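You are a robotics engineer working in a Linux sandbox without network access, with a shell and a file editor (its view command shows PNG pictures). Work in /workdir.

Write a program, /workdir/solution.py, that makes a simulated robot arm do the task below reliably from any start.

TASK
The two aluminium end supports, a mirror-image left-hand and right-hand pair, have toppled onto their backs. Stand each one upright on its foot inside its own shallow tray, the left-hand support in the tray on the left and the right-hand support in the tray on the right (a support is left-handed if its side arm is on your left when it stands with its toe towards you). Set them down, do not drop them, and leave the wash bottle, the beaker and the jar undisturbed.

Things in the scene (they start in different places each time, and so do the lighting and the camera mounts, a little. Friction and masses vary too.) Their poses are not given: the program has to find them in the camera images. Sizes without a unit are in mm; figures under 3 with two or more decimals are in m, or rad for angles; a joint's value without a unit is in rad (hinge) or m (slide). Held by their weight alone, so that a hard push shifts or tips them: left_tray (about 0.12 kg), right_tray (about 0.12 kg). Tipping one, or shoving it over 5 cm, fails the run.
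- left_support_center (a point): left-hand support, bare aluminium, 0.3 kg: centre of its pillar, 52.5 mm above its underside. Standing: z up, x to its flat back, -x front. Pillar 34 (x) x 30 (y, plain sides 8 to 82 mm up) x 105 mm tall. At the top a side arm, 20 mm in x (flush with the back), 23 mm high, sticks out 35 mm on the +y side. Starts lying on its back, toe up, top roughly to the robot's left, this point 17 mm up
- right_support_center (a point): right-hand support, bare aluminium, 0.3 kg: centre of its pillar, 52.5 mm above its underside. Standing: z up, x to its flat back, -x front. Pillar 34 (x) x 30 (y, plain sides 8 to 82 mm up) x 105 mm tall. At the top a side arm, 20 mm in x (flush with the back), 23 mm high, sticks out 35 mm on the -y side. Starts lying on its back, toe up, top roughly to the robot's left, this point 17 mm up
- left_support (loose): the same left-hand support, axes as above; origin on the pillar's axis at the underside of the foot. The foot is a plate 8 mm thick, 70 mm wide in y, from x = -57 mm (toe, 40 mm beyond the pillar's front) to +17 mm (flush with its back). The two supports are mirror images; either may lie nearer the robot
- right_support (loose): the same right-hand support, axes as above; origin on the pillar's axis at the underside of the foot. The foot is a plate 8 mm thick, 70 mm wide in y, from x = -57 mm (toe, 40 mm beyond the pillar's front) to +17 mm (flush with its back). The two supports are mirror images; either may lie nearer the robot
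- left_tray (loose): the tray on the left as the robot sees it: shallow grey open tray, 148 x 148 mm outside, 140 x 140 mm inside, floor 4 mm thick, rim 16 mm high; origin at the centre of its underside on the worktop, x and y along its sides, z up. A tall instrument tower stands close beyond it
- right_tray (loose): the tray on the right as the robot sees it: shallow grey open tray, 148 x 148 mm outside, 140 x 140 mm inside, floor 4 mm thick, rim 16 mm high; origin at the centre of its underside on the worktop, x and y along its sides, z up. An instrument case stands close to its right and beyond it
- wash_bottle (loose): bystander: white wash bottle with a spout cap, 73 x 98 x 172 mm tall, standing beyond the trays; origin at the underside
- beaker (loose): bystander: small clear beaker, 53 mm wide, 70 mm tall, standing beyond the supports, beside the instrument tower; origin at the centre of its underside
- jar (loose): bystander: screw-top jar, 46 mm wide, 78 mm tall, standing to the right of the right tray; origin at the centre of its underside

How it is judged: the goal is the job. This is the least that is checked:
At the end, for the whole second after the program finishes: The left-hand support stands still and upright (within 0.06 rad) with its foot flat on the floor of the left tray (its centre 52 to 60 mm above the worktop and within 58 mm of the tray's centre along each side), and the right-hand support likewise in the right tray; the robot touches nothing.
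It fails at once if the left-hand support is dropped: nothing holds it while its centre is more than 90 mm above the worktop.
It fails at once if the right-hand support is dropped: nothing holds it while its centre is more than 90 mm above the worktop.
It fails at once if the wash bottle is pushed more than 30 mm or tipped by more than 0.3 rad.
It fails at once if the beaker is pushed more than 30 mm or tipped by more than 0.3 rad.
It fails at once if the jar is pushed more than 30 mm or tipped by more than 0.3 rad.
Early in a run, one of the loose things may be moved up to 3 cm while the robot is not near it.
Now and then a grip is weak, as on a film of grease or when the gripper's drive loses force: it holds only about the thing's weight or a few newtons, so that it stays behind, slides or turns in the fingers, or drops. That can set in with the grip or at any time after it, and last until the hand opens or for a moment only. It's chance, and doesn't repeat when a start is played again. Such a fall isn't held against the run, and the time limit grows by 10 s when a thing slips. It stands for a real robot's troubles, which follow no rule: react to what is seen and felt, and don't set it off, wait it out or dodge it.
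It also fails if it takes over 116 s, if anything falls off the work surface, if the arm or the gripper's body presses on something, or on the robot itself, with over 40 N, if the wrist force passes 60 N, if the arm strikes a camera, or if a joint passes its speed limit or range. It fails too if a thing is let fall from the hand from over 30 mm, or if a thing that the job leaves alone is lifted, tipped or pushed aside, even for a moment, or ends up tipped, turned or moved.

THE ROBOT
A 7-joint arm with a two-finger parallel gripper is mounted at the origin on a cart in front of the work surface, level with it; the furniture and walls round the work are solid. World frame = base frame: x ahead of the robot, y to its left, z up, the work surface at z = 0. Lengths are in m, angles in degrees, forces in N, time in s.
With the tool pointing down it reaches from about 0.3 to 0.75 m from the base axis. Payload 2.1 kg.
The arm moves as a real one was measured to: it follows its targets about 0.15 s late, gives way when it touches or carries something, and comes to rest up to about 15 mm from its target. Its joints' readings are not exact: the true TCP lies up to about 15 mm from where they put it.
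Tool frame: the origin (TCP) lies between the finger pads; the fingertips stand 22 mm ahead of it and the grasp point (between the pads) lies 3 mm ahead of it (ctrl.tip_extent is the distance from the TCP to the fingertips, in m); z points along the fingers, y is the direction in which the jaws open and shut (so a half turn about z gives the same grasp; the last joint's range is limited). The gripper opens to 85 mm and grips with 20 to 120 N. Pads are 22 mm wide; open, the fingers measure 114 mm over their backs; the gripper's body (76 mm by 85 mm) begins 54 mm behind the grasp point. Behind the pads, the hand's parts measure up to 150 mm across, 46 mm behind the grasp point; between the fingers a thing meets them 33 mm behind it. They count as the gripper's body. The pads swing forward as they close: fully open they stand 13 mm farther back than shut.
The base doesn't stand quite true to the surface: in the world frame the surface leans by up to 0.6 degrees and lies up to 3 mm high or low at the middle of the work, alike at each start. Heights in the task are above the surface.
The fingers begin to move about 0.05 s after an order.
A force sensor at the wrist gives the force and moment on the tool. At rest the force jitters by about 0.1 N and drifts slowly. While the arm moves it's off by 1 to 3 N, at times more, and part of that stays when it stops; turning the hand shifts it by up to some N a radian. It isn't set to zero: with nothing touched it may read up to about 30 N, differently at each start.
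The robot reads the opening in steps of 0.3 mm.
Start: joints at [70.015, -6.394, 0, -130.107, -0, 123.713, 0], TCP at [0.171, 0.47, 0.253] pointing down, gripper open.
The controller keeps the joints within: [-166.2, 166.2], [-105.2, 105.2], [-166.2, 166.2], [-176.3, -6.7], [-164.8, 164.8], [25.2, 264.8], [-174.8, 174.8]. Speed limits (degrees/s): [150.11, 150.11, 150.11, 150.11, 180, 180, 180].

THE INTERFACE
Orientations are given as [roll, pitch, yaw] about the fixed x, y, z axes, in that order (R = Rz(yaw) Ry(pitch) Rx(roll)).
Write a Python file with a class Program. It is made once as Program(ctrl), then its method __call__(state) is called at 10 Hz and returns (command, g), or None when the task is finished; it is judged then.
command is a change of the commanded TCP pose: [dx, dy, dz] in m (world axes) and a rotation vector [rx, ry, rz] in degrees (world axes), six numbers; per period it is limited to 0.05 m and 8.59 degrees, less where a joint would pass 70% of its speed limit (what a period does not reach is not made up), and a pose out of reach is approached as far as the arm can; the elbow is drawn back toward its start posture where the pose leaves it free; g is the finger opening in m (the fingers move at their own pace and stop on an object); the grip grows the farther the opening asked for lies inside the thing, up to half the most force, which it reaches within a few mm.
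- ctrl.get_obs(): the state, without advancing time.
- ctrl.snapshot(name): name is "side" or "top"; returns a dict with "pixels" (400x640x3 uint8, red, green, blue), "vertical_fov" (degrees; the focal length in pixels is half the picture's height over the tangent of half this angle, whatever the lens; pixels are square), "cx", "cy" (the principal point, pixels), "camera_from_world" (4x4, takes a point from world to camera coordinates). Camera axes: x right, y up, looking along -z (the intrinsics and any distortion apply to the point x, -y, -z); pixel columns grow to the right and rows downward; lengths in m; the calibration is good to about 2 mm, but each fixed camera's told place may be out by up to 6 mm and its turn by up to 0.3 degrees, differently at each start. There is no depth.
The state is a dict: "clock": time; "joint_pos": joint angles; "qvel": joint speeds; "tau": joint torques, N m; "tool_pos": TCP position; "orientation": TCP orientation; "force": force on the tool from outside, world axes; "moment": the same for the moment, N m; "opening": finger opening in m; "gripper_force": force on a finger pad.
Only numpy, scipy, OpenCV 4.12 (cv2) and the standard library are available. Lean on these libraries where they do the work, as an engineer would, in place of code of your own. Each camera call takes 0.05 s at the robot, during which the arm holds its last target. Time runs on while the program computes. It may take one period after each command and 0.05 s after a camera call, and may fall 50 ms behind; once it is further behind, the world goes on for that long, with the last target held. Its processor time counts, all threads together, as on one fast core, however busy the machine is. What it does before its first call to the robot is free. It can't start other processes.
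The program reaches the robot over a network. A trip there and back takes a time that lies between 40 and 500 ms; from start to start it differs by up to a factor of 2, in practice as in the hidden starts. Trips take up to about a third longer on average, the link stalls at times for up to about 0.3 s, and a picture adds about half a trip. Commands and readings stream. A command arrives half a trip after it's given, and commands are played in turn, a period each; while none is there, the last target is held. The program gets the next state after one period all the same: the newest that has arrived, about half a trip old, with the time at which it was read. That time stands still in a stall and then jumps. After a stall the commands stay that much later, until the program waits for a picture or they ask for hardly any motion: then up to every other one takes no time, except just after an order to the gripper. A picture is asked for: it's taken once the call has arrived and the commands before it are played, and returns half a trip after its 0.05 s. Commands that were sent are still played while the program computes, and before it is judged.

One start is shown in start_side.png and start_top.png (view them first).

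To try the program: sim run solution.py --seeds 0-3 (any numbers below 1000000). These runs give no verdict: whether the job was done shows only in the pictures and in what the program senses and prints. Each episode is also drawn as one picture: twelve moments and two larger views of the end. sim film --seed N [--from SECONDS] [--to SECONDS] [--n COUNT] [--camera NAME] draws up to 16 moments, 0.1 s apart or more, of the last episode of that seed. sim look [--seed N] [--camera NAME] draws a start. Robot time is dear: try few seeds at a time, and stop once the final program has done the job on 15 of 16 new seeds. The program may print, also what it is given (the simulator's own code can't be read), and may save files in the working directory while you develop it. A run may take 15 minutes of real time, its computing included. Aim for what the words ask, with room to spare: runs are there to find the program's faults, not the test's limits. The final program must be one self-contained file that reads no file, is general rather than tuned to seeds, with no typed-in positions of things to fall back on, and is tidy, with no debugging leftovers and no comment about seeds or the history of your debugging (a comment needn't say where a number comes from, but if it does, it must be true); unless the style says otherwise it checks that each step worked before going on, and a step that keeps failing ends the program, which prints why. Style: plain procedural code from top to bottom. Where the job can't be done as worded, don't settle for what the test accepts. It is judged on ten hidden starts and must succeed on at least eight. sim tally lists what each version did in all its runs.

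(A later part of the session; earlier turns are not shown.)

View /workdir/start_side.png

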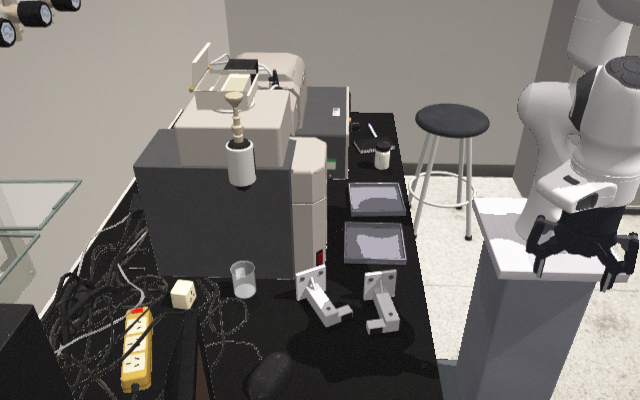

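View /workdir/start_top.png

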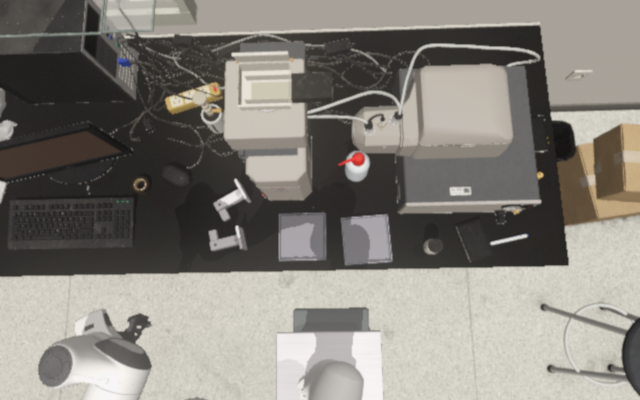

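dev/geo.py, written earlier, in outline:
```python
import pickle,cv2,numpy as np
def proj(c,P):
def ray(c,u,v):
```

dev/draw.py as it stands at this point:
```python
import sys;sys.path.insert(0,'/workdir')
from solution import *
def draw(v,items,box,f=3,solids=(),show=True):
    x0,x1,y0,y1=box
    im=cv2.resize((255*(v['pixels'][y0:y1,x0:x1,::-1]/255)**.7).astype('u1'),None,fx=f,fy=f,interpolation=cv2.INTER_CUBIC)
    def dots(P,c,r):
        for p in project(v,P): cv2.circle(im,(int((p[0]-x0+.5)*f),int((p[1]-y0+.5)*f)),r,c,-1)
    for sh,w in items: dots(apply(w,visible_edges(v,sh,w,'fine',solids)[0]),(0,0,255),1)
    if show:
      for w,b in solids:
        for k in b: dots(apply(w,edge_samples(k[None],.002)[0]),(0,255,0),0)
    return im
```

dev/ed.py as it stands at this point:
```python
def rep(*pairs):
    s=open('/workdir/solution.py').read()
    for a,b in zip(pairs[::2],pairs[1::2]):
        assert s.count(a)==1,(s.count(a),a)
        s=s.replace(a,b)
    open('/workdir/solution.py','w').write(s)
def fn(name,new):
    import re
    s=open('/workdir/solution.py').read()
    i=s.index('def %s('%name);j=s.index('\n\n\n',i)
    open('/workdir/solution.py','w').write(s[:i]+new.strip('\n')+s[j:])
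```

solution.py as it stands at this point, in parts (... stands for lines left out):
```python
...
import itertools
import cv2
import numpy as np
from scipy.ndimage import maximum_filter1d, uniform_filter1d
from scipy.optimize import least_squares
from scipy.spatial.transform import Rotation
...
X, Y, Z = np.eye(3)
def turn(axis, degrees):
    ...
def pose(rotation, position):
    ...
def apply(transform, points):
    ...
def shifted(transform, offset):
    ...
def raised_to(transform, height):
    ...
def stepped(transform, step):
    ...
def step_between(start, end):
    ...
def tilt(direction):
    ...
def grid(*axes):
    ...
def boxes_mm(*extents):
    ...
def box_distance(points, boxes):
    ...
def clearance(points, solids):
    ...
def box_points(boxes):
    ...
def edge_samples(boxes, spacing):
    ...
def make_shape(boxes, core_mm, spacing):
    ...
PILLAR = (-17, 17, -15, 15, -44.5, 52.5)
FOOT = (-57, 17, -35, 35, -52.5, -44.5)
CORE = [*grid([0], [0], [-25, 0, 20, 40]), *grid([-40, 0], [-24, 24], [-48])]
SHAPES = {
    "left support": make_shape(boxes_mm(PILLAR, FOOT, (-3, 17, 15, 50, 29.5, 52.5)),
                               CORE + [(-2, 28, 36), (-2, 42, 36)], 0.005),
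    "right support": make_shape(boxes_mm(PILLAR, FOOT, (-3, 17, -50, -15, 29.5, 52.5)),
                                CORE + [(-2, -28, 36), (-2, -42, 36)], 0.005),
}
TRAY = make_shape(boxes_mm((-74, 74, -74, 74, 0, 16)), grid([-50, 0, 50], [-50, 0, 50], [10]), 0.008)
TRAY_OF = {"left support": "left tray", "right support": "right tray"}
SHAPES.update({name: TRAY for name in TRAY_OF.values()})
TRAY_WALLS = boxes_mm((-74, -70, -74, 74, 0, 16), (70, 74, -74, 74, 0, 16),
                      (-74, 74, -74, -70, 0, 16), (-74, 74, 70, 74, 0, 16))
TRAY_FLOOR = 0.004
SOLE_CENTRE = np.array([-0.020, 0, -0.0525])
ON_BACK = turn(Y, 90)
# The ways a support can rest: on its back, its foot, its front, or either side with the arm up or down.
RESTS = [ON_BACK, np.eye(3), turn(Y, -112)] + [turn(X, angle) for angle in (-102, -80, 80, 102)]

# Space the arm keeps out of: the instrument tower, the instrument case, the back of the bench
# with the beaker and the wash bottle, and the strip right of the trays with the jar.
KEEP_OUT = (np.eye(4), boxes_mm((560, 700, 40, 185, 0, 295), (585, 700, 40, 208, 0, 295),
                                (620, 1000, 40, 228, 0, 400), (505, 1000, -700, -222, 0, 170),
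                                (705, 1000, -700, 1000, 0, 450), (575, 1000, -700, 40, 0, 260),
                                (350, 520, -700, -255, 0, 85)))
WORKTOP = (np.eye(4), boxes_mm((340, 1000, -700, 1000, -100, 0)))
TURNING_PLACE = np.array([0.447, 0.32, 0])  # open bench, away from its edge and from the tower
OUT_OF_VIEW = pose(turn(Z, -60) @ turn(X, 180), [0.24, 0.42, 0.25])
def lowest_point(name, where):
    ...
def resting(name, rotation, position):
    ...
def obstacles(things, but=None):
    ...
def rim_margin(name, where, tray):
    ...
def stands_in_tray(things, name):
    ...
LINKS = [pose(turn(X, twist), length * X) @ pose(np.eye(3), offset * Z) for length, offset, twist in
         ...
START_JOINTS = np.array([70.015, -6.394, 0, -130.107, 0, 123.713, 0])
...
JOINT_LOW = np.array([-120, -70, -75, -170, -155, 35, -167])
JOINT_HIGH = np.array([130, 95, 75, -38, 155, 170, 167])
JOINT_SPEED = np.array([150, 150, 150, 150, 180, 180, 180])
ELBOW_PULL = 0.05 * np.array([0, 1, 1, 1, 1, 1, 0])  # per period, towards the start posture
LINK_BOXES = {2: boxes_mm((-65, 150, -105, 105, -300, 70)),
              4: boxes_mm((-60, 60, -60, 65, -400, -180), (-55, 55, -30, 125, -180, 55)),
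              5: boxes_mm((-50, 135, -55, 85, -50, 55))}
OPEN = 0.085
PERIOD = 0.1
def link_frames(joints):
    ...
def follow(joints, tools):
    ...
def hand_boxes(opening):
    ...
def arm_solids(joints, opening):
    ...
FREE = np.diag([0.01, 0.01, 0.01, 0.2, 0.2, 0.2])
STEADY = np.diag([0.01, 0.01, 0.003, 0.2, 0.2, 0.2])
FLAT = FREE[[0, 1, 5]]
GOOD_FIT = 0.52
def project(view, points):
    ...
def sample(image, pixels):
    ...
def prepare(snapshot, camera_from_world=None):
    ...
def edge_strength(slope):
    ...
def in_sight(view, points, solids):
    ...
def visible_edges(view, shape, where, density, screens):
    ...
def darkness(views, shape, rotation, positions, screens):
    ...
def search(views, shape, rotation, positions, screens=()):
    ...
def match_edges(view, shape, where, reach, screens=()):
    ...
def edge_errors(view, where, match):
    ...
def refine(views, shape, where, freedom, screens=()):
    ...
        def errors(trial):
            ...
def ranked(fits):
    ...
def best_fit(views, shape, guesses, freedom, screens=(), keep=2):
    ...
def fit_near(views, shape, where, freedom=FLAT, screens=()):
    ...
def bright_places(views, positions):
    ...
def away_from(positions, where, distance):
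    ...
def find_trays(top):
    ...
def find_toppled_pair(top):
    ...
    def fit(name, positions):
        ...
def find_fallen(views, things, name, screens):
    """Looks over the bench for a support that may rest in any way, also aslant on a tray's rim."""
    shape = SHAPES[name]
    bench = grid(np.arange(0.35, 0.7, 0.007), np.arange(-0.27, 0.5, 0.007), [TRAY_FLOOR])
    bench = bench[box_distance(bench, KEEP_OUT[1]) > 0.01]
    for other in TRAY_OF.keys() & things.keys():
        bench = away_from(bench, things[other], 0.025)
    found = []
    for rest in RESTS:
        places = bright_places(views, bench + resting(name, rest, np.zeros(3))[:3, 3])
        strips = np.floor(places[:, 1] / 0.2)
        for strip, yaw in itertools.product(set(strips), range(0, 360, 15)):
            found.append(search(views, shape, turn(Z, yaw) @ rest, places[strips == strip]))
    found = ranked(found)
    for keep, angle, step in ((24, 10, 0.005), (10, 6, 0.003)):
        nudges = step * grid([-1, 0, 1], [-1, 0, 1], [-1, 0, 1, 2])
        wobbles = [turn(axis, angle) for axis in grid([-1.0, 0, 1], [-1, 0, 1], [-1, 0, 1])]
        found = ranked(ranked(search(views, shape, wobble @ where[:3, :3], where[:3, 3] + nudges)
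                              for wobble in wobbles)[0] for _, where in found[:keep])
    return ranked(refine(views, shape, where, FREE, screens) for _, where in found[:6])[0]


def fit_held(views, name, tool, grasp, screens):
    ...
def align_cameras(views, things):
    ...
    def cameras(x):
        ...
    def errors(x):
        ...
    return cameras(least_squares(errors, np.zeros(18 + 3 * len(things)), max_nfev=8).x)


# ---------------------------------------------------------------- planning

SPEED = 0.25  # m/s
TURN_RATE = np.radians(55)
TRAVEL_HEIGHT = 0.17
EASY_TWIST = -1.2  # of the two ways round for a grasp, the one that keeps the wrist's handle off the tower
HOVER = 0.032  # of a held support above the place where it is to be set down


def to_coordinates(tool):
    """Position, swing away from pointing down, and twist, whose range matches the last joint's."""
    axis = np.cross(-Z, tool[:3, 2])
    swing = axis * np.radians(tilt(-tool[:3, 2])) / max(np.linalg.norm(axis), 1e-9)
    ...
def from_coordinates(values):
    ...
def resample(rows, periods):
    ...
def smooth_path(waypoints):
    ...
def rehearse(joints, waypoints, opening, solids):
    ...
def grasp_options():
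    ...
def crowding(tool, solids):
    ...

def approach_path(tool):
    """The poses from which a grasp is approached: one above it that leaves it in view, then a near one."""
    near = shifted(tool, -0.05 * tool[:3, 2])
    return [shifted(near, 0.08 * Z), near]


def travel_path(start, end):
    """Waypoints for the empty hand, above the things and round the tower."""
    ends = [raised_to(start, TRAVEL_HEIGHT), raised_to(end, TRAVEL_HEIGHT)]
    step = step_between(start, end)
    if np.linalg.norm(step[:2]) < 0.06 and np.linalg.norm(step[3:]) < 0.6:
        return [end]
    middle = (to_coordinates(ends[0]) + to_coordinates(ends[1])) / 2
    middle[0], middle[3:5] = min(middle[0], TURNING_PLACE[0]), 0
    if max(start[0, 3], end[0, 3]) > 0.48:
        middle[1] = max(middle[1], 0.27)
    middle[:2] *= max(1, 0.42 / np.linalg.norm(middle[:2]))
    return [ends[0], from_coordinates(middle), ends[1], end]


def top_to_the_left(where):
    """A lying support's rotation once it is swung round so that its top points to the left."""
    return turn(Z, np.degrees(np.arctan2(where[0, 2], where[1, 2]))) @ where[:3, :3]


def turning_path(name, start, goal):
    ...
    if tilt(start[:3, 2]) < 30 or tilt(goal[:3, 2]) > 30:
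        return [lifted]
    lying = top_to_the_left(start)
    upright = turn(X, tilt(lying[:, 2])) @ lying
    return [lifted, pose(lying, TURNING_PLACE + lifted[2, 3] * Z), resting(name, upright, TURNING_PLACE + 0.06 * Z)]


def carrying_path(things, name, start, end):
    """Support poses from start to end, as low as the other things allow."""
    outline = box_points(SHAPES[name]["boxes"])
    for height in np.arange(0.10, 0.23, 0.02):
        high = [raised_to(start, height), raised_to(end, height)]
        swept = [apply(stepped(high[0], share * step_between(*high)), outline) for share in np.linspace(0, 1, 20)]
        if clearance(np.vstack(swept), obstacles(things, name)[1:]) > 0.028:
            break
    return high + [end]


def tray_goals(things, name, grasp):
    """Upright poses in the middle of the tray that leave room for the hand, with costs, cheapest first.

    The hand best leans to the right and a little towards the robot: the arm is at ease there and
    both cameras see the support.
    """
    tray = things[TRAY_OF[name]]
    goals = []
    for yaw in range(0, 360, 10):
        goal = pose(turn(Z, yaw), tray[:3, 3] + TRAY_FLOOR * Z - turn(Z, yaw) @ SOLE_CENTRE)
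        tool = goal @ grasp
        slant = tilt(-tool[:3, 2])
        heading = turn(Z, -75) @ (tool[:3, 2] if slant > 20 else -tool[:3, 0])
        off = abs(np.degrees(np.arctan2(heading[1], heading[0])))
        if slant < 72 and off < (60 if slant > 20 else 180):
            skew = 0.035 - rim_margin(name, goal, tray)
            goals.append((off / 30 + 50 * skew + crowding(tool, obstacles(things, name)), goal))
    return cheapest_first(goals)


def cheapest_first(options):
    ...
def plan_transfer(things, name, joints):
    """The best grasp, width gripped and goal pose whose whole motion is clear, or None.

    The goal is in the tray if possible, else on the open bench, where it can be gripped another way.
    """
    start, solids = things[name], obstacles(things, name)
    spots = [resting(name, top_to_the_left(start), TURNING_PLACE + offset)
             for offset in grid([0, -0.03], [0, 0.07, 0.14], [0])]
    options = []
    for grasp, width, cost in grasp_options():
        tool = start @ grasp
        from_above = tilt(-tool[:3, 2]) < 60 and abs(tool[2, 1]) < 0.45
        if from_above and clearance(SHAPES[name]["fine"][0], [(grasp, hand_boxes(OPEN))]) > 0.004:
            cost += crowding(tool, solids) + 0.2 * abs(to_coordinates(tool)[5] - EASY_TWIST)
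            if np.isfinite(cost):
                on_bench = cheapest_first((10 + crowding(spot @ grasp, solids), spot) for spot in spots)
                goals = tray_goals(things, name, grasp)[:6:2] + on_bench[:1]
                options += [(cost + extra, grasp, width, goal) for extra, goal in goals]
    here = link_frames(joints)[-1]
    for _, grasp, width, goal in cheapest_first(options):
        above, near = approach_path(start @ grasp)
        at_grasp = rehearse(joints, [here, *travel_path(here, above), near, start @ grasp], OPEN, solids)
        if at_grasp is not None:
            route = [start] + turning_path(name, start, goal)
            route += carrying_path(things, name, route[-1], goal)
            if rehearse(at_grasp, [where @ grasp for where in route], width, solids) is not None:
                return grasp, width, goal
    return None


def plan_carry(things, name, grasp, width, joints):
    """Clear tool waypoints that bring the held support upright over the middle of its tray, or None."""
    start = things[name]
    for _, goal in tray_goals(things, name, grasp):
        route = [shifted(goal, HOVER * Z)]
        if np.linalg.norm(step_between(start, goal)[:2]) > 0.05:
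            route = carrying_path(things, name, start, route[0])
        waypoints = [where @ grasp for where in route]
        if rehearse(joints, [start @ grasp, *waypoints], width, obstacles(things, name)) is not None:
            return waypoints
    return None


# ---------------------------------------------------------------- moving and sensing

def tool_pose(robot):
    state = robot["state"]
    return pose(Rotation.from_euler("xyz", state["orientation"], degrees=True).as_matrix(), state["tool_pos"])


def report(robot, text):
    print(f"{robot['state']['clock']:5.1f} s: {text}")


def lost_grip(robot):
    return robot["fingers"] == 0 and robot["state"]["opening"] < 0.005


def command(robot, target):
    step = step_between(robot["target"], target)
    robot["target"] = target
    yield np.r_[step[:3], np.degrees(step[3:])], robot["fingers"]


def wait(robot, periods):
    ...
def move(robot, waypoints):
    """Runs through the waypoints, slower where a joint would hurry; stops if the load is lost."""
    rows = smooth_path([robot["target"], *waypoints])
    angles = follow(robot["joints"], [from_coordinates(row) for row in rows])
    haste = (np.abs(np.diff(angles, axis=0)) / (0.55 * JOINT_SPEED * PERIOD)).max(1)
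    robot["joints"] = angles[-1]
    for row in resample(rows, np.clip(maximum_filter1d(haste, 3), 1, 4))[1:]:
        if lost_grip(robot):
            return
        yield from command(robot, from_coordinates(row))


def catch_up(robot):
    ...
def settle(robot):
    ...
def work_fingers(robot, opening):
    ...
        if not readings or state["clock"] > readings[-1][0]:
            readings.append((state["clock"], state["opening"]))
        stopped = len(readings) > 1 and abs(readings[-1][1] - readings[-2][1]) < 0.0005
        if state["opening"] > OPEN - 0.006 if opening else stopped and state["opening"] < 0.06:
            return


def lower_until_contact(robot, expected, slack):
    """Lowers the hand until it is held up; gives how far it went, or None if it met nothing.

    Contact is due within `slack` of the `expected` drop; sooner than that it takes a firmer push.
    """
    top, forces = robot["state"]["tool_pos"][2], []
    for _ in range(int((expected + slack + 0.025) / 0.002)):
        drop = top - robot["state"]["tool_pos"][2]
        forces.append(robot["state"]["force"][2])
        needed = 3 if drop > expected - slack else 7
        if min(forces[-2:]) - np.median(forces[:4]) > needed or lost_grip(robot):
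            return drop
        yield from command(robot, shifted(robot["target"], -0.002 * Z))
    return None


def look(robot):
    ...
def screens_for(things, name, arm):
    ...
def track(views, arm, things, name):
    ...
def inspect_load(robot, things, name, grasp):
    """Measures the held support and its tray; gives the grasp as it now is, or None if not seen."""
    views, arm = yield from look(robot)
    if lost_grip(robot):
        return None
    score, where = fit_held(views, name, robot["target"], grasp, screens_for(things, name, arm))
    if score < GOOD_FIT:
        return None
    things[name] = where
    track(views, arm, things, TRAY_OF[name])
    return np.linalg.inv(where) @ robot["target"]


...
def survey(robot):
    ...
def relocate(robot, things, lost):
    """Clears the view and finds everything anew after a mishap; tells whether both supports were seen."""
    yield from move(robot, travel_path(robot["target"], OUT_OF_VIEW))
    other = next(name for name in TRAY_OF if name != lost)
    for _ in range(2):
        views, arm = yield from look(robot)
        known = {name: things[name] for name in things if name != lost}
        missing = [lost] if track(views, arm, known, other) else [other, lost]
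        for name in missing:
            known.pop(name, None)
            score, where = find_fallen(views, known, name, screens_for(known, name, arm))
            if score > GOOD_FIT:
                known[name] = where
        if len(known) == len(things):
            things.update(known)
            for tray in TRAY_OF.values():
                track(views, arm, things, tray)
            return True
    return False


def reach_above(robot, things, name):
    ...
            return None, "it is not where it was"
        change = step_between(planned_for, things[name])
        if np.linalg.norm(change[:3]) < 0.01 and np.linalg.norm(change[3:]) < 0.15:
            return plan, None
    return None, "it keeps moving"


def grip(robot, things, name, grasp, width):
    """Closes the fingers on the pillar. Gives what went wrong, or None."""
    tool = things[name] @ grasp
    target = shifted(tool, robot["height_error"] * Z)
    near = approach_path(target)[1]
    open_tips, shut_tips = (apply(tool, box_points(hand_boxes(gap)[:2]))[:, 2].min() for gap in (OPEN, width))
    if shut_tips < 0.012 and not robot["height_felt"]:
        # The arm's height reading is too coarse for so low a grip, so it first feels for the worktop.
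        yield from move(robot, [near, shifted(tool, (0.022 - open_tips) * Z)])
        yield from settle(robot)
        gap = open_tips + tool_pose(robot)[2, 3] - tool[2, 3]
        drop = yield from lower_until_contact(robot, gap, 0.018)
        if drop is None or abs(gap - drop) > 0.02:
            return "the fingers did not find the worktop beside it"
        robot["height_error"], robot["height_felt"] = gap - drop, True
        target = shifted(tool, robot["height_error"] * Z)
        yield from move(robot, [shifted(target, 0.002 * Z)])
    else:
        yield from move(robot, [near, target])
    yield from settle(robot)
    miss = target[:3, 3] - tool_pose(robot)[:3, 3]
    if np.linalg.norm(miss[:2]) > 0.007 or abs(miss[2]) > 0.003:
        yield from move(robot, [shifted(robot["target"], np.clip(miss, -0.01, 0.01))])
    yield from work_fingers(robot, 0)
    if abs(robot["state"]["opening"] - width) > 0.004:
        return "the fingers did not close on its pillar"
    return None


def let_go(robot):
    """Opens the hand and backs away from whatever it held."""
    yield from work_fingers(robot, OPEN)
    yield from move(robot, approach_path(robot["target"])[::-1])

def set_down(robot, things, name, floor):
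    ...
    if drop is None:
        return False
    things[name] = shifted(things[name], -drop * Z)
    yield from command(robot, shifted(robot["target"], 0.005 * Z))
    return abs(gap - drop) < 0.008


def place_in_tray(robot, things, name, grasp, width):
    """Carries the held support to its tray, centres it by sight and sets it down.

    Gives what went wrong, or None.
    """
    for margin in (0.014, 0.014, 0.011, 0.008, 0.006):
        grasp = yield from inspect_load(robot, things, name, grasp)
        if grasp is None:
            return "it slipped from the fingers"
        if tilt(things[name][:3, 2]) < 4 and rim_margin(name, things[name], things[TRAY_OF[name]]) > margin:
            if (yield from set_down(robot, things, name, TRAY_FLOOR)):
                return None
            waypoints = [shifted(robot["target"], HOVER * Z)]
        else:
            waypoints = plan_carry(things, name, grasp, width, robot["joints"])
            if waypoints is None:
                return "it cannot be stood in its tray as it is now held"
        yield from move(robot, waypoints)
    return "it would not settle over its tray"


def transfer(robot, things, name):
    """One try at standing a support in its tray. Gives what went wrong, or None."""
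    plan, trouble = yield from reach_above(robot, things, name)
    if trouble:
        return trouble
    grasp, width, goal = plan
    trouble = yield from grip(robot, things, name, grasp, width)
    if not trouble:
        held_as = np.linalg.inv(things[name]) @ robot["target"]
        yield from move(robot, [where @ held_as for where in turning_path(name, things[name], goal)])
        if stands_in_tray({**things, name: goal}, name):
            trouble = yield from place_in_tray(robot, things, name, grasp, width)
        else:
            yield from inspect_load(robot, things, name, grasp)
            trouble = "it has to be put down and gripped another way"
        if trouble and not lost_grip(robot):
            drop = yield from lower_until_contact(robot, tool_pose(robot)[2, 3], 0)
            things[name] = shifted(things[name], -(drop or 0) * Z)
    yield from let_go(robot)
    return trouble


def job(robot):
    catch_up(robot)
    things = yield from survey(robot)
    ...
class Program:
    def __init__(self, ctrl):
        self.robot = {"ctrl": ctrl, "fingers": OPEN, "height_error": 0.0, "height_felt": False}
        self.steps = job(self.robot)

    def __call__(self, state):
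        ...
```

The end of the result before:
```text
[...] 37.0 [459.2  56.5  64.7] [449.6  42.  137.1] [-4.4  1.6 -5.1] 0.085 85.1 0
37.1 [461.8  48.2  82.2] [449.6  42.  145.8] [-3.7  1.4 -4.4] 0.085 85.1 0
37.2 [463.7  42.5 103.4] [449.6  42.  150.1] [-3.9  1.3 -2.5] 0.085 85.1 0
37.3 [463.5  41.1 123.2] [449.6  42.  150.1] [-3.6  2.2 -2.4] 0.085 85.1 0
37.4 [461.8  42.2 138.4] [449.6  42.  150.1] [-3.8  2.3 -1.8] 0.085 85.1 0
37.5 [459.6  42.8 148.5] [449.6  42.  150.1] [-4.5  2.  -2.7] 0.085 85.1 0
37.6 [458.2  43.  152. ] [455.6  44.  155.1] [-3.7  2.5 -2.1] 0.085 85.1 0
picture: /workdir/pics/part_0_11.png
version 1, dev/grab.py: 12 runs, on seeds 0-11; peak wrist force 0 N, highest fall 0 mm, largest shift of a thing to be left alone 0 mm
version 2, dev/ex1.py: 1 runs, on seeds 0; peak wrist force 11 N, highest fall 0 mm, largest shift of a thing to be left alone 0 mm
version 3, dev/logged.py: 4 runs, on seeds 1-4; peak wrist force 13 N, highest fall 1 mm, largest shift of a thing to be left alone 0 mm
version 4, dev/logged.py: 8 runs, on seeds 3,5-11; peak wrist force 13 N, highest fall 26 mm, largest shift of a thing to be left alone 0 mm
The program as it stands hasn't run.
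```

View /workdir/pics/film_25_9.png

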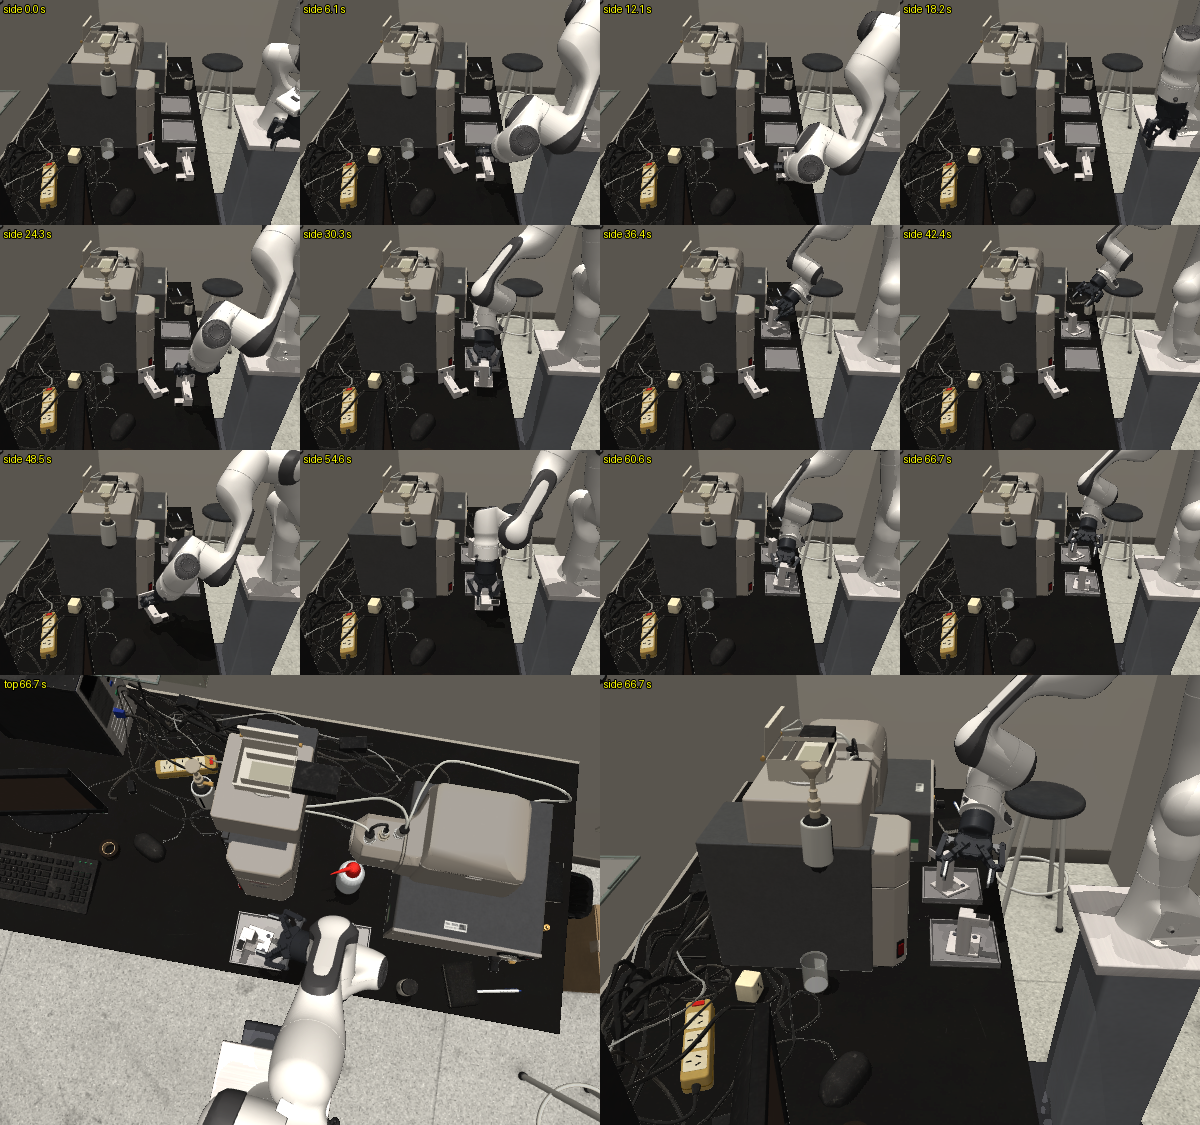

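```bash
cd /workdir; cat > dev/t7.py <<'E'
from geo import *
np.set_printoptions(precision=3,suppress=True)
B=[(66,322),(543,308),(1043,311),(1493,285),(68,796),(540,775),(1026,771),(1496,793),(88,1254),(546,1261),(1006,1256),(1498,1263)]
J=[(331,70),(795,53),(1303,47),(1779,44),(352,549),(796,520),(1289,516),(1773,541),(348,1002),(838,1015),(1291,1018),(1770,1012)]
for i in range(12): print(*[onp(S[i]['side'],210+(p[0]%480)/2,130+(p[1]%480)/2)[:2] for p in (B[i],J[i])])
# hanging bottle on the tower's side, monitor corner
t,s=S[0]['top'],S[0]['side']
def tri(a,b):
    (o,d),(p,e)=ray(t,a[0]/2,a[1]/2),ray(s,b[0]/2,(b[1]-800)/2);k=np.linalg.lstsq(np.c_[d,-e],p-o)[0];return o+d*k[0],p+e*k[1]
print(tri((433,237),(460,1082)),tri((182,250),(372,1410)))
E
python3 dev/t7.py
cat > dev/t8.py <<'E'
from draw import *
import sys
np.set_printoptions(precision=3,suppress=True)
bad=0;M=[]
for i in range(int(sys.argv[1]),int(sys.argv[2])):
    r=np.random.default_rng(i);U=r.uniform;names=list(TRAY_OF)[::r.choice([1,-1])]
    th={names[0]:pose(turn(Z,U(88,128))@ON_BACK,[U(.39,.44),U(.28,.35),.017]),names[1]:pose(turn(Z,U(88,128))@ON_BACK,[U(.56,.612),U(.28,.35),.017]),
     'left tray':pose(turn(Z,U(-8,8)),[U(.42,.47),U(.06,.1),0]),'right tray':pose(turn(Z,U(-8,8)),[U(.42,.47),U(-.14,-.105),0])}
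    k=r.choice(list(th));th[k]=shifted(th[k],turn(Z,U(0,360))@X*U(.02,.03));q=START_JOINTS
    for n in names:
        p=plan_transfer(th,n,q)
        if p is None or p[2][2,2]<.9: print(i,'NONE' if p is None else 'BENCH',n,{a:(b[:2,3],round(np.degrees(np.arctan2(b[1,2],b[0,2])))) for a,b in th.items()});break
        g,w,goal=p;here=link_frames(q)[-1];a,ne=approach_path(th[n]@g);ob=obstacles(th,n)
        q=rehearse(q,[here,*travel_path(here,a),ne,th[n]@g],OPEN,ob);route=[th[n]]+turning_path(n,th[n],goal)
        c0=clearance(apply(th[n]@g,box_points(hand_boxes(OPEN))),ob)
        W=[x@g for x in route];q=rehearse(q,W,w,ob);th[n]=route[-1];W2=None if q is None else plan_carry(th,n,g,w,q)
        if W2 is None: print(i,'NOCARRY',n);break
        T=[from_coordinates(x) for x in np.vstack([smooth_path(W),smooth_path(W[-1:]+W2)])]
        th[n]=shifted(W2[-1]@np.linalg.inv(g),-HOVER*Z)
        q=follow(q,[from_coordinates(x) for x in smooth_path(W[-1:]+W2+[th[n]@g]+approach_path(th[n]@g)[::-1])])[-1]
        M.append([c0,clearance(np.vstack([apply(x,box_points(hand_boxes(w))) for x in T]),ob),clearance(np.vstack([apply(x@np.linalg.inv(g),box_points(SHAPES[n]['boxes'])) for x in T]),ob),rim_margin(n,th[n],th[TRAY_OF[n]])])
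print(np.percentile(M,[0,3,10,50],axis=0))
E
export OPENBLAS_NUM_THREADS=1; for k in 0 1 2 3; do python3 dev/t8.py ${k}00 $((k+1))00 > dev/o8$k & done; wait; cat dev/o8?
```

```text
[0.72 0.28] [ 0.392 -0.299]
[0.729 0.262] [ 0.404 -0.338]
[0.731 0.272] [ 0.393 -0.341]
[0.743 0.254] [ 0.398 -0.355]
[0.731 0.27 ] [ 0.382 -0.346]
[0.741 0.255] [ 0.407 -0.334]
[0.728 0.258] [ 0.398 -0.352]
[0.728 0.268] [ 0.4  -0.34]
[0.728 0.248] [ 0.38  -0.363]
[0.736 0.278] [ 0.384 -0.301]
[0.742 0.267] [ 0.39  -0.336]
[0.739 0.261] [ 0.412 -0.361]
(array([0.72 , 0.271, 0.36 ]), array([0.715, 0.27 , 0.358])) (array([0.73 , 0.615, 0.289]), array([0.721, 0.615, 0.286]))
17 NONE left support {'right support': (array([ 0.497, -0.131]), -173), 'left support': (array([0.58, 0.31]), 97), 'left tray': (array([0.457, 0.061]), 0), 'right tray': (array([ 0.479, -0.137]), 0)}
[[0.006 0.017 0.001 0.019]
 [0.022 0.019 0.008 0.019]
 [0.028 0.026 0.02  0.02 ]
 [0.054 0.034 0.028 0.024]]
129 NONE left support {'right support': (array([ 0.487, -0.132]), -173), 'left support': (array([0.582, 0.322]), 119), 'left tray': (array([0.466, 0.071]), 0), 'right tray': (array([ 0.468, -0.138]), 0)}
178 NONE left support {'right support': (array([ 0.507, -0.134]), -173), 'left support': (array([0.591, 0.336]), 99), 'left tray': (array([0.426, 0.07 ]), 0), 'right tray': (array([ 0.488, -0.141]), 0)}
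181 NONE left support {'right support': (array([ 0.509, -0.135]), -173), 'left support': (array([0.588, 0.334]), 123), 'left tray': (array([0.438, 0.073]), 0), 'right tray': (array([ 0.49 , -0.142]), 0)}
[[ 0.006  0.004 -0.017  0.019]
 [ 0.019  0.018  0.015  0.019]
 [ 0.026  0.023  0.023  0.019]
 [ 0.056  0.033  0.028  0.024]]
205 NONE left support {'right support': (array([ 0.487, -0.14 ]), -173), 'left support': (array([0.567, 0.312]), 105), 'left tray': (array([0.439, 0.099]), 0), 'right tray': (array([ 0.468, -0.147]), 0)}
209 NONE left support {'right support': (array([ 0.486, -0.132]), -173), 'left support': (array([0.588, 0.36 ]), 94), 'left tray': (array([0.426, 0.074]), 0), 'right tray': (array([ 0.467, -0.138]), 0)}
218 NONE left support {'right support': (array([ 0.484, -0.137]), -173), 'left support': (array([0.574, 0.295]), 94), 'left tray': (array([0.456, 0.077]), 0), 'right tray': (array([ 0.465, -0.144]), 0)}
269 NONE left support {'right support': (array([ 0.433, -0.113]), -70), 'left support': (array([0.627, 0.283]), 93), 'left tray': (array([0.46 , 0.078]), 0), 'right tray': (array([ 0.426, -0.132]), 0)}
284 NONE right support {'left support': (array([0.507, 0.072]), -148), 'right support': (array([0.591, 0.326]), 102), 'left tray': (array([0.49 , 0.062]), 0), 'right tray': (array([ 0.451, -0.109]), 0)}
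289 NONE left support {'right support': (array([ 0.502, -0.134]), -173), 'left support': (array([0.585, 0.29 ]), 124), 'left tray': (array([0.427, 0.093]), 0), 'right tray': (array([ 0.483, -0.14 ]), 0)}
[[0.005 0.017 0.003 0.019]
 [0.021 0.019 0.01  0.019]
 [0.029 0.024 0.017 0.02 ]
 [0.055 0.033 0.028 0.024]]
[[ 0.014  0.016 -0.007  0.019]
 [ 0.018  0.019  0.008  0.019]
 [ 0.028  0.024  0.02   0.019]
 [ 0.057  0.035  0.028  0.024]]
```

```bash
cd /workdir/dev; python3 - <<'E'
from ed import *
s=open('/workdir/solution.py').read()
i=s.index('# Space the arm keeps out of');j=s.index('WORKTOP = ')
rep(s[i:j],'''# Space that the hand keeps out of.
KEEP_OUT = (np.eye(4), boxes_mm(
    (560, 700, 40, 185, 0, 295), (585, 700, 40, 208, 0, 295), (620, 1000, 40, 228, 0, 400),  # instrument tower
    (680, 760, 228, 310, 260, 480),  # vessel on the tower's side
    (505, 1000, -700, -222, 0, 170),  # instrument case
    (660, 1000, 580, 1000, 0, 350),  # monitor
    (698, 1000, 228, 335, 0, 75),  # the beaker's part of the bench
    (570, 1000, -700, 40, 0, 260),  # the wash bottle's
    (325, 505, -700, -248, 0, 80)))  # the jar's
''',
'''# The ways a support can rest: on its back, its foot, its front, or either side with the arm up or down.
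RESTS = [ON_BACK, np.eye(3), turn(Y, -112)] + [turn(X, angle) for angle in (-102, -80, 80, 102)]
''','''# The ways a support can rest: on its back, front, foot or sides, or with an edge of its foot on a rim.
RESTS = ([turn(Y, angle) for angle in (90, -112, 0, -14, 14)]
         + [turn(X, angle) for angle in (-102, -80, 80, 102, -14, 14)])
''',
'''    for keep, angle, step in ((24, 10, 0.005), (10, 6, 0.003)):''','''    for keep, angle, step in ((30, 10, 0.005), (10, 6, 0.003)):''',
'route = [start] + turning_path(name, start, goal)','route = [start] + turning_path(things, name, goal)',
'''"height_error": 0.0, "height_felt": False}''','''"height_error": 0.0}''',
'''    views, arm = yield from look(robot)
    if lost_grip(robot):
        return None
''','''    if lost_grip(robot):
        return None
    views, arm = yield from look(robot)
''','''    if score < GOOD_FIT:
        return None
    things[name] = where
''','''    if score < GOOD_FIT or lost_grip(robot):
        return None
    things[name] = where
''','''def command(robot''','''def weak_grip(robot):
    return robot["state"]["gripper_force"] < 35


def command(robot''')
fn('travel_path','''
def travel_path(start, end):
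    """Waypoints for the empty hand: above the things, round the tower, and pointing down midway."""
    step = step_between(start, end)
    if np.linalg.norm(step[:2]) < 0.06 and np.linalg.norm(step[3:]) < 0.6:
        return [end]
    first, last = (to_coordinates(raised_to(tool, TRAVEL_HEIGHT)) for tool in (start, end))
    middle = (first + last) / 2
    first[3:5] *= 0.7
    middle[0], middle[3:5] = min(middle[0], TURNING_PLACE[0]), 0
    if max(first[0], last[0]) > 0.5 and max(first[1], last[1]) > 0.2:
        middle[1] = max(middle[1], 0.27)
    middle[:2] *= max(1, 0.42 / np.linalg.norm(middle[:2]))
    return [from_coordinates(values) for values in (first, middle, last)] + [end]
''')
fn('turning_path','''
def turning_path(things, name, goal):
    """Support poses that lift it and, if it has to be stood up, do that over open bench."""
    start = things[name]
    if tilt(start[:3, 2]) < 30 or tilt(goal[:3, 2]) > 30:
        return [shifted(start, 0.06 * Z)]
    lying = top_to_the_left(start)
    upright = turn(X, tilt(lying[:, 2])) @ lying
    for lift in (0.06, 0.08, 0.1):
        route = [shifted(start, lift * Z)] + [resting(name, rotation, TURNING_PLACE + lift * Z)
                                              for rotation in (lying, upright)]
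        if passes_clear(things, name, route):
            break
    return route
''')
fn('carrying_path','''
def carrying_path(things, name, start, end):
    """Support poses from start to end, as low as the other things allow."""
    for height in np.arange(0.10, 0.21, 0.02):
        route = [raised_to(start, height), raised_to(end, height)]
        if passes_clear(things, name, route):
            break
    return route + [end]
''')
rep('''def top_to_the_left(''','''def passes_clear(things, name, route):
    """Whether a support carried through these poses stays well away from the trays and the other support."""
    swept = [apply(stepped(start, share * step_between(start, end)), SHAPES[name]["coarse"][0])
             for start, end in itertools.pairwise(route) for share in np.linspace(0, 1, 15)]
    return clearance(np.vstack(swept), obstacles(things, name)[1:]) > 0.026


def top_to_the_left(''')
fn('move','''
def move(robot, waypoints, slowness=1):
    """Runs through the waypoints, slower where a joint would hurry.

    Stops early and gives False if the load is lost or the hand bumps into something.
    """
    rows = smooth_path([robot["target"], *waypoints])
    angles = follow(robot["joints"], [from_coordinates(row) for row in rows])
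    haste = (np.abs(np.diff(angles, axis=0)) / (0.55 * JOINT_SPEED * PERIOD)).max(1)
    periods = np.clip(maximum_filter1d(haste, 3), slowness, 4)
    force = robot["state"]["force"]
    for row, joints in zip(resample(rows, periods)[1:], resample(angles, periods)[1:]):
        if lost_grip(robot) or np.linalg.norm(robot["state"]["force"] - force) > BUMP_FORCE:
            return False
        robot["joints"] = joints
        yield from command(robot, from_coordinates(row))
    return True
''')
rep('''def tool_pose(robot)''','''BUMP_FORCE = 20  # N


def tool_pose(robot)''',
'''def lower_until_contact(robot, expected, slack):''','''def lower_until_contact(robot, expected, slack, force):''',
'''    Contact is due within `slack` of the `expected` drop; sooner than that it takes a firmer push.''',
'''    Within `slack` of the `expected` drop, `force` counts as contact; sooner it takes a firmer push.''',
'needed = 3 if','needed = force if')
fn('grip','''
def grip(robot, things, name, grasp, width):
    """Closes the fingers on the pillar. Gives what went wrong, or None."""
    tool = things[name] @ grasp
    open_tips, shut_tips = (apply(tool, box_points(hand_boxes(gap)[:2]))[:, 2].min() for gap in (OPEN, width))
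    # For a grip close to the worktop the arm's height reading is too coarse, so the fingers feel for it.
    by_touch = shut_tips < 0.01
    target = shifted(tool, (0.022 - open_tips if by_touch else robot["height_error"]) * Z)
    if not ((yield from move(robot, approach_path(tool)[1:])) and (yield from move(robot, [target], slowness=2))):
        return "the hand met something on its way in"
    yield from settle(robot)
    if by_touch:
        gap = open_tips + tool_pose(robot)[2, 3] - tool[2, 3]
        drop = yield from lower_until_contact(robot, gap, 0.018, force=3)
        if drop is None or abs(gap - drop) > 0.018:
            return "the fingers did not find the worktop beside it"
        robot["height_error"] = gap - drop
        target = shifted(tool, (robot["height_error"] + 0.001) * Z)
        yield from move(robot, [target])
        yield from settle(robot)
    miss = target[:3, 3] - tool_pose(robot)[:3, 3]
    if np.linalg.norm(miss[:2]) > 0.007 or abs(miss[2]) > 0.004:
        yield from move(robot, [shifted(robot["target"], np.clip(miss, -0.01, 0.01))])
    yield from work_fingers(robot, 0)
    yield from wait(robot, 2)
    if abs(robot["state"]["opening"] - width) > 0.004:
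        return "the fingers did not close on its pillar"
    return "the grip is too weak to lift it" if weak_grip(robot) else None
''')
fn('set_down','''
def set_down(robot, things, name):
    """Lowers the held support until it lands; tells whether it got down to the tray's floor."""
    where = things[name]
    gap = lowest_point(name, where) - TRAY_FLOOR
    drop = yield from lower_until_contact(robot, gap, 0.008, force=2.5)
    if drop is None or drop < gap - 0.008 or lost_grip(robot):
        return False
    things[name] = shifted(where, -gap * Z)
    yield from command(robot, shifted(robot["target"], 0.005 * Z))  # takes back the push that is under way
    return True


def put_down_anywhere(robot):
    """Lowers whatever is still held until it bears on something, so that letting go does not drop it."""
    yield from settle(robot)
    yield from lower_until_contact(robot, tool_pose(robot)[2, 3], 0, force=7)


def carry_to_bench(robot, things, name, grasp, goal):
    """Brings a support that cannot be stood up as it is gripped over the open bench."""
    grasp = yield from inspect_load(robot, things, name, grasp)
    if grasp is None:
        return "it slipped from the fingers"
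    route = carrying_path(things, name, things[name], shifted(goal, HOVER * Z))
    yield from move(robot, [where @ grasp for where in route])
    return "it is put on the bench to be gripped another way"
''')
fn('place_in_tray','''
def place_in_tray(robot, things, name, grasp, width):
    """Carries the held support to its tray, centres it by sight and sets it down.

    Gives what went wrong, or None.
    """
    turns = 0
    for margin in (0.014, 0.014, 0.011, 0.008, 0.006):
        grasp = yield from inspect_load(robot, things, name, grasp)
        if grasp is None:
            return "it slipped from the fingers"
        where = things[name]
        lean, room = tilt(where[:3, 2]), rim_margin(name, where, things[TRAY_OF[name]])
        if lean < 4 and room > margin:
            if (yield from set_down(robot, things, name)):
                return None
            waypoints = [shifted(robot["target"], HOVER * Z)]
        elif weak_grip(robot) and room < -0.05:
            return "the grip is too weak to carry it"
        elif lean > 15:
            turns += 1
            waypoints = plan_straightening(things, name, grasp, width, robot["joints"]) if turns < 3 else None
        else:
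            waypoints = plan_carry(things, name, grasp, width, robot["joints"])
        if waypoints is None:
            return "it cannot be stood in its tray as it is now held"
        yield from move(robot, waypoints)
    return "it would not settle over its tray"
''')
rep('''def plan_carry(''','''def plan_straightening(things, name, grasp, width, joints):
    """Clear tool waypoints that right a support which hangs askew, where it is, or None."""
    start = things[name]
    axis = np.cross(start[:3, 2], Z)
    upright = turn(axis / np.linalg.norm(axis), tilt(start[:3, 2])) @ start[:3, :3]
    tool = raised_to(pose(upright, start[:3, 3]), 0.1) @ grasp
    if tilt(-tool[:3, 2]) > MOST_SLANT:
        return None
    return None if rehearse(joints, [start @ grasp, tool], width, obstacles(things, name)) is None else [tool]


def plan_carry(''','if slant < 72 and','if slant < MOST_SLANT and','TRAVEL_HEIGHT = 0.17\n','TRAVEL_HEIGHT = 0.17\nMOST_SLANT = 72  # degrees from pointing down at which the hand can still set a support down\n')
fn('transfer','''
def transfer(robot, things, name):
    """One try at standing a support in its tray. Gives what went wrong, or None."""
    plan, trouble = yield from reach_above(robot, things, name)
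    if trouble:
        return trouble
    grasp, width, goal = plan
    trouble = yield from grip(robot, things, name, grasp, width)
    if not trouble:
        held_as = np.linalg.inv(things[name]) @ robot["target"]
        yield from move(robot, [where @ held_as for where in turning_path(things, name, goal)])
        if stands_in_tray({**things, name: goal}, name):
            trouble = yield from place_in_tray(robot, things, name, grasp, width)
        else:
            trouble = yield from carry_to_bench(robot, things, name, grasp, goal)
        if trouble and not lost_grip(robot):
            yield from put_down_anywhere(robot)
    yield from let_go(robot)
    return trouble
''')
E
cd ..; sed -i 's/turning_path(n,th\[n\],goal)/turning_path(th,n,goal)/' dev/t8.py dev/t2.py
sed -i 's/^print(np.perc/        if min(M[-1][1:3])<.008: print(i,n,np.array(M[-1]),route[0][:3,3],th[n][:3,3])\nprint(np.perc/' dev/t8.py
export OPENBLAS_NUM_THREADS=1; for k in 0 1 2 3; do (python3 dev/t8.py ${k}00 $((k+1))00 > dev/o8$k; python3 dev/t6.py $((k*15)) $((k*15+15)) > dev/o6$k) & done; wait; cat dev/o8?; cat dev/o6? | grep -c .;  cat dev/o6? | grep "BAD\|None"
```

```text
7 left support [0.02  0.027 0.005 0.025] [0.605 0.28  0.017] [0.44  0.107 0.056]
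11 right support [0.015 0.026 0.007 0.024] [0.608 0.285 0.017] [ 0.452 -0.098  0.056]
67 left support [0.031 0.03  0.001 0.024] [0.6   0.278 0.017] [0.431 0.115 0.056]
78 left support [0.042 0.03  0.007 0.024] [0.582 0.279 0.017] [0.456 0.106 0.056]
92 right support [0.018 0.028 0.002 0.025] [0.605 0.282 0.017] [ 0.437 -0.104  0.056]
97 right support [0.025 0.028 0.005 0.021] [0.599 0.282 0.017] [ 0.435 -0.107  0.056]
[[0.006 0.011 0.001 0.019]
 [0.018 0.022 0.008 0.019]
 [0.025 0.027 0.02  0.02 ]
 [0.053 0.035 0.028 0.024]]
143 left support [0.029 0.026 0.005 0.031] [0.605 0.28  0.017] [0.446 0.085 0.056]
157 NONE right support {'left support': (array([0.467, 0.106]), -96), 'right support': (array([0.627, 0.262]), 101), 'left tray': (array([0.463, 0.086]), 0), 'right tray': (array([ 0.423, -0.126]), 0)}
165 right support [0.032 0.03  0.004 0.021] [0.429 0.346 0.017] [ 0.487 -0.106  0.056]
170 left support [0.013 0.024 0.005 0.031] [0.611 0.282 0.017] [0.456 0.107 0.056]
[[0.013 0.015 0.004 0.019]
 [0.017 0.019 0.017 0.019]
 [0.026 0.026 0.024 0.019]
 [0.054 0.036 0.028 0.024]]
219 right support [0.022 0.029 0.007 0.028] [0.602 0.283 0.017] [ 0.425 -0.104  0.056]
233 right support [0.026 0.027 0.003 0.019] [0.598 0.281 0.017] [ 0.474 -0.097  0.056]
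249 left support [0.028 0.025 0.008 0.024] [0.607 0.281 0.017] [0.436 0.11  0.056]
261 right support [0.015 0.021 0.006 0.02 ] [0.62  0.292 0.017] [ 0.458 -0.095  0.056]
269 NONE left support {'right support': (array([ 0.433, -0.113]), -70), 'left support': (array([0.627, 0.283]), 93), 'left tray': (array([0.46 , 0.078]), 0), 'right tray': (array([ 0.426, -0.132]), 0)}
284 NONE right support {'left support': (array([0.507, 0.072]), -148), 'right support': (array([0.591, 0.326]), 102), 'left tray': (array([0.49 , 0.062]), 0), 'right tray': (array([ 0.451, -0.109]), 0)}
[[0.005 0.015 0.003 0.019]
 [0.019 0.02  0.01  0.019]
 [0.026 0.026 0.018 0.02 ]
 [0.052 0.035 0.028 0.024]]
301 right support [0.031 0.019 0.002 0.024] [0.584 0.263 0.017] [ 0.454 -0.087  0.056]
324 right support [0.027 0.031 0.005 0.022] [0.604 0.282 0.017] [ 0.443 -0.1    0.056]
339 right support [0.014 0.024 0.006 0.024] [0.61  0.284 0.017] [ 0.443 -0.092  0.056]
345 right support [0.024 0.024 0.008 0.026] [0.611 0.282 0.017] [ 0.424 -0.106  0.056]
347 left support [0.007 0.012 0.007 0.03 ] [0.633 0.301 0.017] [0.439 0.119 0.056]
357 left support [0.031 0.019 0.008 0.03 ] [0.575 0.277 0.017] [0.431 0.107 0.056]
377 left support [ 0.027  0.018 -0.007  0.023] [0.589 0.269 0.017] [0.475 0.107 0.056]
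389 right support [0.012 0.023 0.001 0.024] [0.611 0.281 0.017] [ 0.429 -0.101  0.056]
[[ 0.007  0.012 -0.007  0.019]
 [ 0.015  0.019  0.008  0.019]
 [ 0.027  0.025  0.02   0.019]
 [ 0.055  0.036  0.028  0.025]]
60
0 armdown [444. 111.  58.] hd 42 sc 0.76 err 0mm 0deg t 2.4  | t 0.1 None
6 back [407.  72.  31.] hd -5 sc 0.66 err 0mm 1deg t 2.3  | t 0.1 None
8 front [ 454. -138.   48.] hd 33 sc 0.75 err 0mm 0deg t 2.8  | t 0.0 None
10 back [417. 217.  17.] hd -26 sc 0.83 err 0mm 1deg t 2.6  | t 0.0 None
15 armup [404. 212.  26.] hd -159 sc 0.84 err 0mm 0deg t 2.4  | t 0.1 None
17 back [446. 144.  42.] hd -2 sc 0.51 err 90mm 177deg t 2.3 BAD true 0.58 | t 0.2 None
19 front [458.  76.  44.] hd -97 sc 0.57 err 50mm 91deg t 2.5 BAD true 0.53 | t 0.2 ('slant 90', 0.03, 'bench')
30 armdown [471. 155.  52.] hd 13 sc 0.83 err 1mm 2deg t 2.7  | t 0.1 None
31 front [508. 371.  36.] hd -74 sc 0.79 err 0mm 0deg t 2.7  | t 0.0 None
32 back [483. 135.  43.] hd 110 sc 0.55 err 104mm 166deg t 2.7 BAD true 0.82 | t 0.0 None
33 up [503. 104.  59.] hd 35 sc 0.78 err 0mm 0deg t 2.2  | t 0.4 None
36 front [476. 276.  36.] hd -35 sc 0.82 err 0mm 0deg t 2.5  | t 0.0 None
44 armup [505. -17.  36.] hd -69 sc 0.82 err 0mm 0deg t 2.3  | t 0.0 None
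46 armup [422. 116.  36.] hd 37 sc 0.82 err 1mm 0deg t 2.4  | t 0.1 None
50 front [416.  23.  47.] hd -110 sc 0.79 err 0mm 0deg t 2.5  | t 0.3 None
51 armdown [488. -19.  71.] hd 76 sc 0.53 err 109mm 170deg t 2.4 BAD true 0.71 | t 0.0 None
53 front [502. 350.  36.] hd -148 sc 0.81 err 0mm 0deg t 2.7  | t 0.4 None
55 armup [448. 191.  26.] hd -25 sc 0.81 err 1mm 1deg t 2.7  | t 0.0 None
57 front [504. -89.  40.] hd -98 sc 0.72 err 1mm 1deg t 2.2  | t 0.0 None
59 armup [ 495. -148.   39.] hd 4 sc 0.76 err 0mm 0deg t 2.4  | t 0.0 None
```

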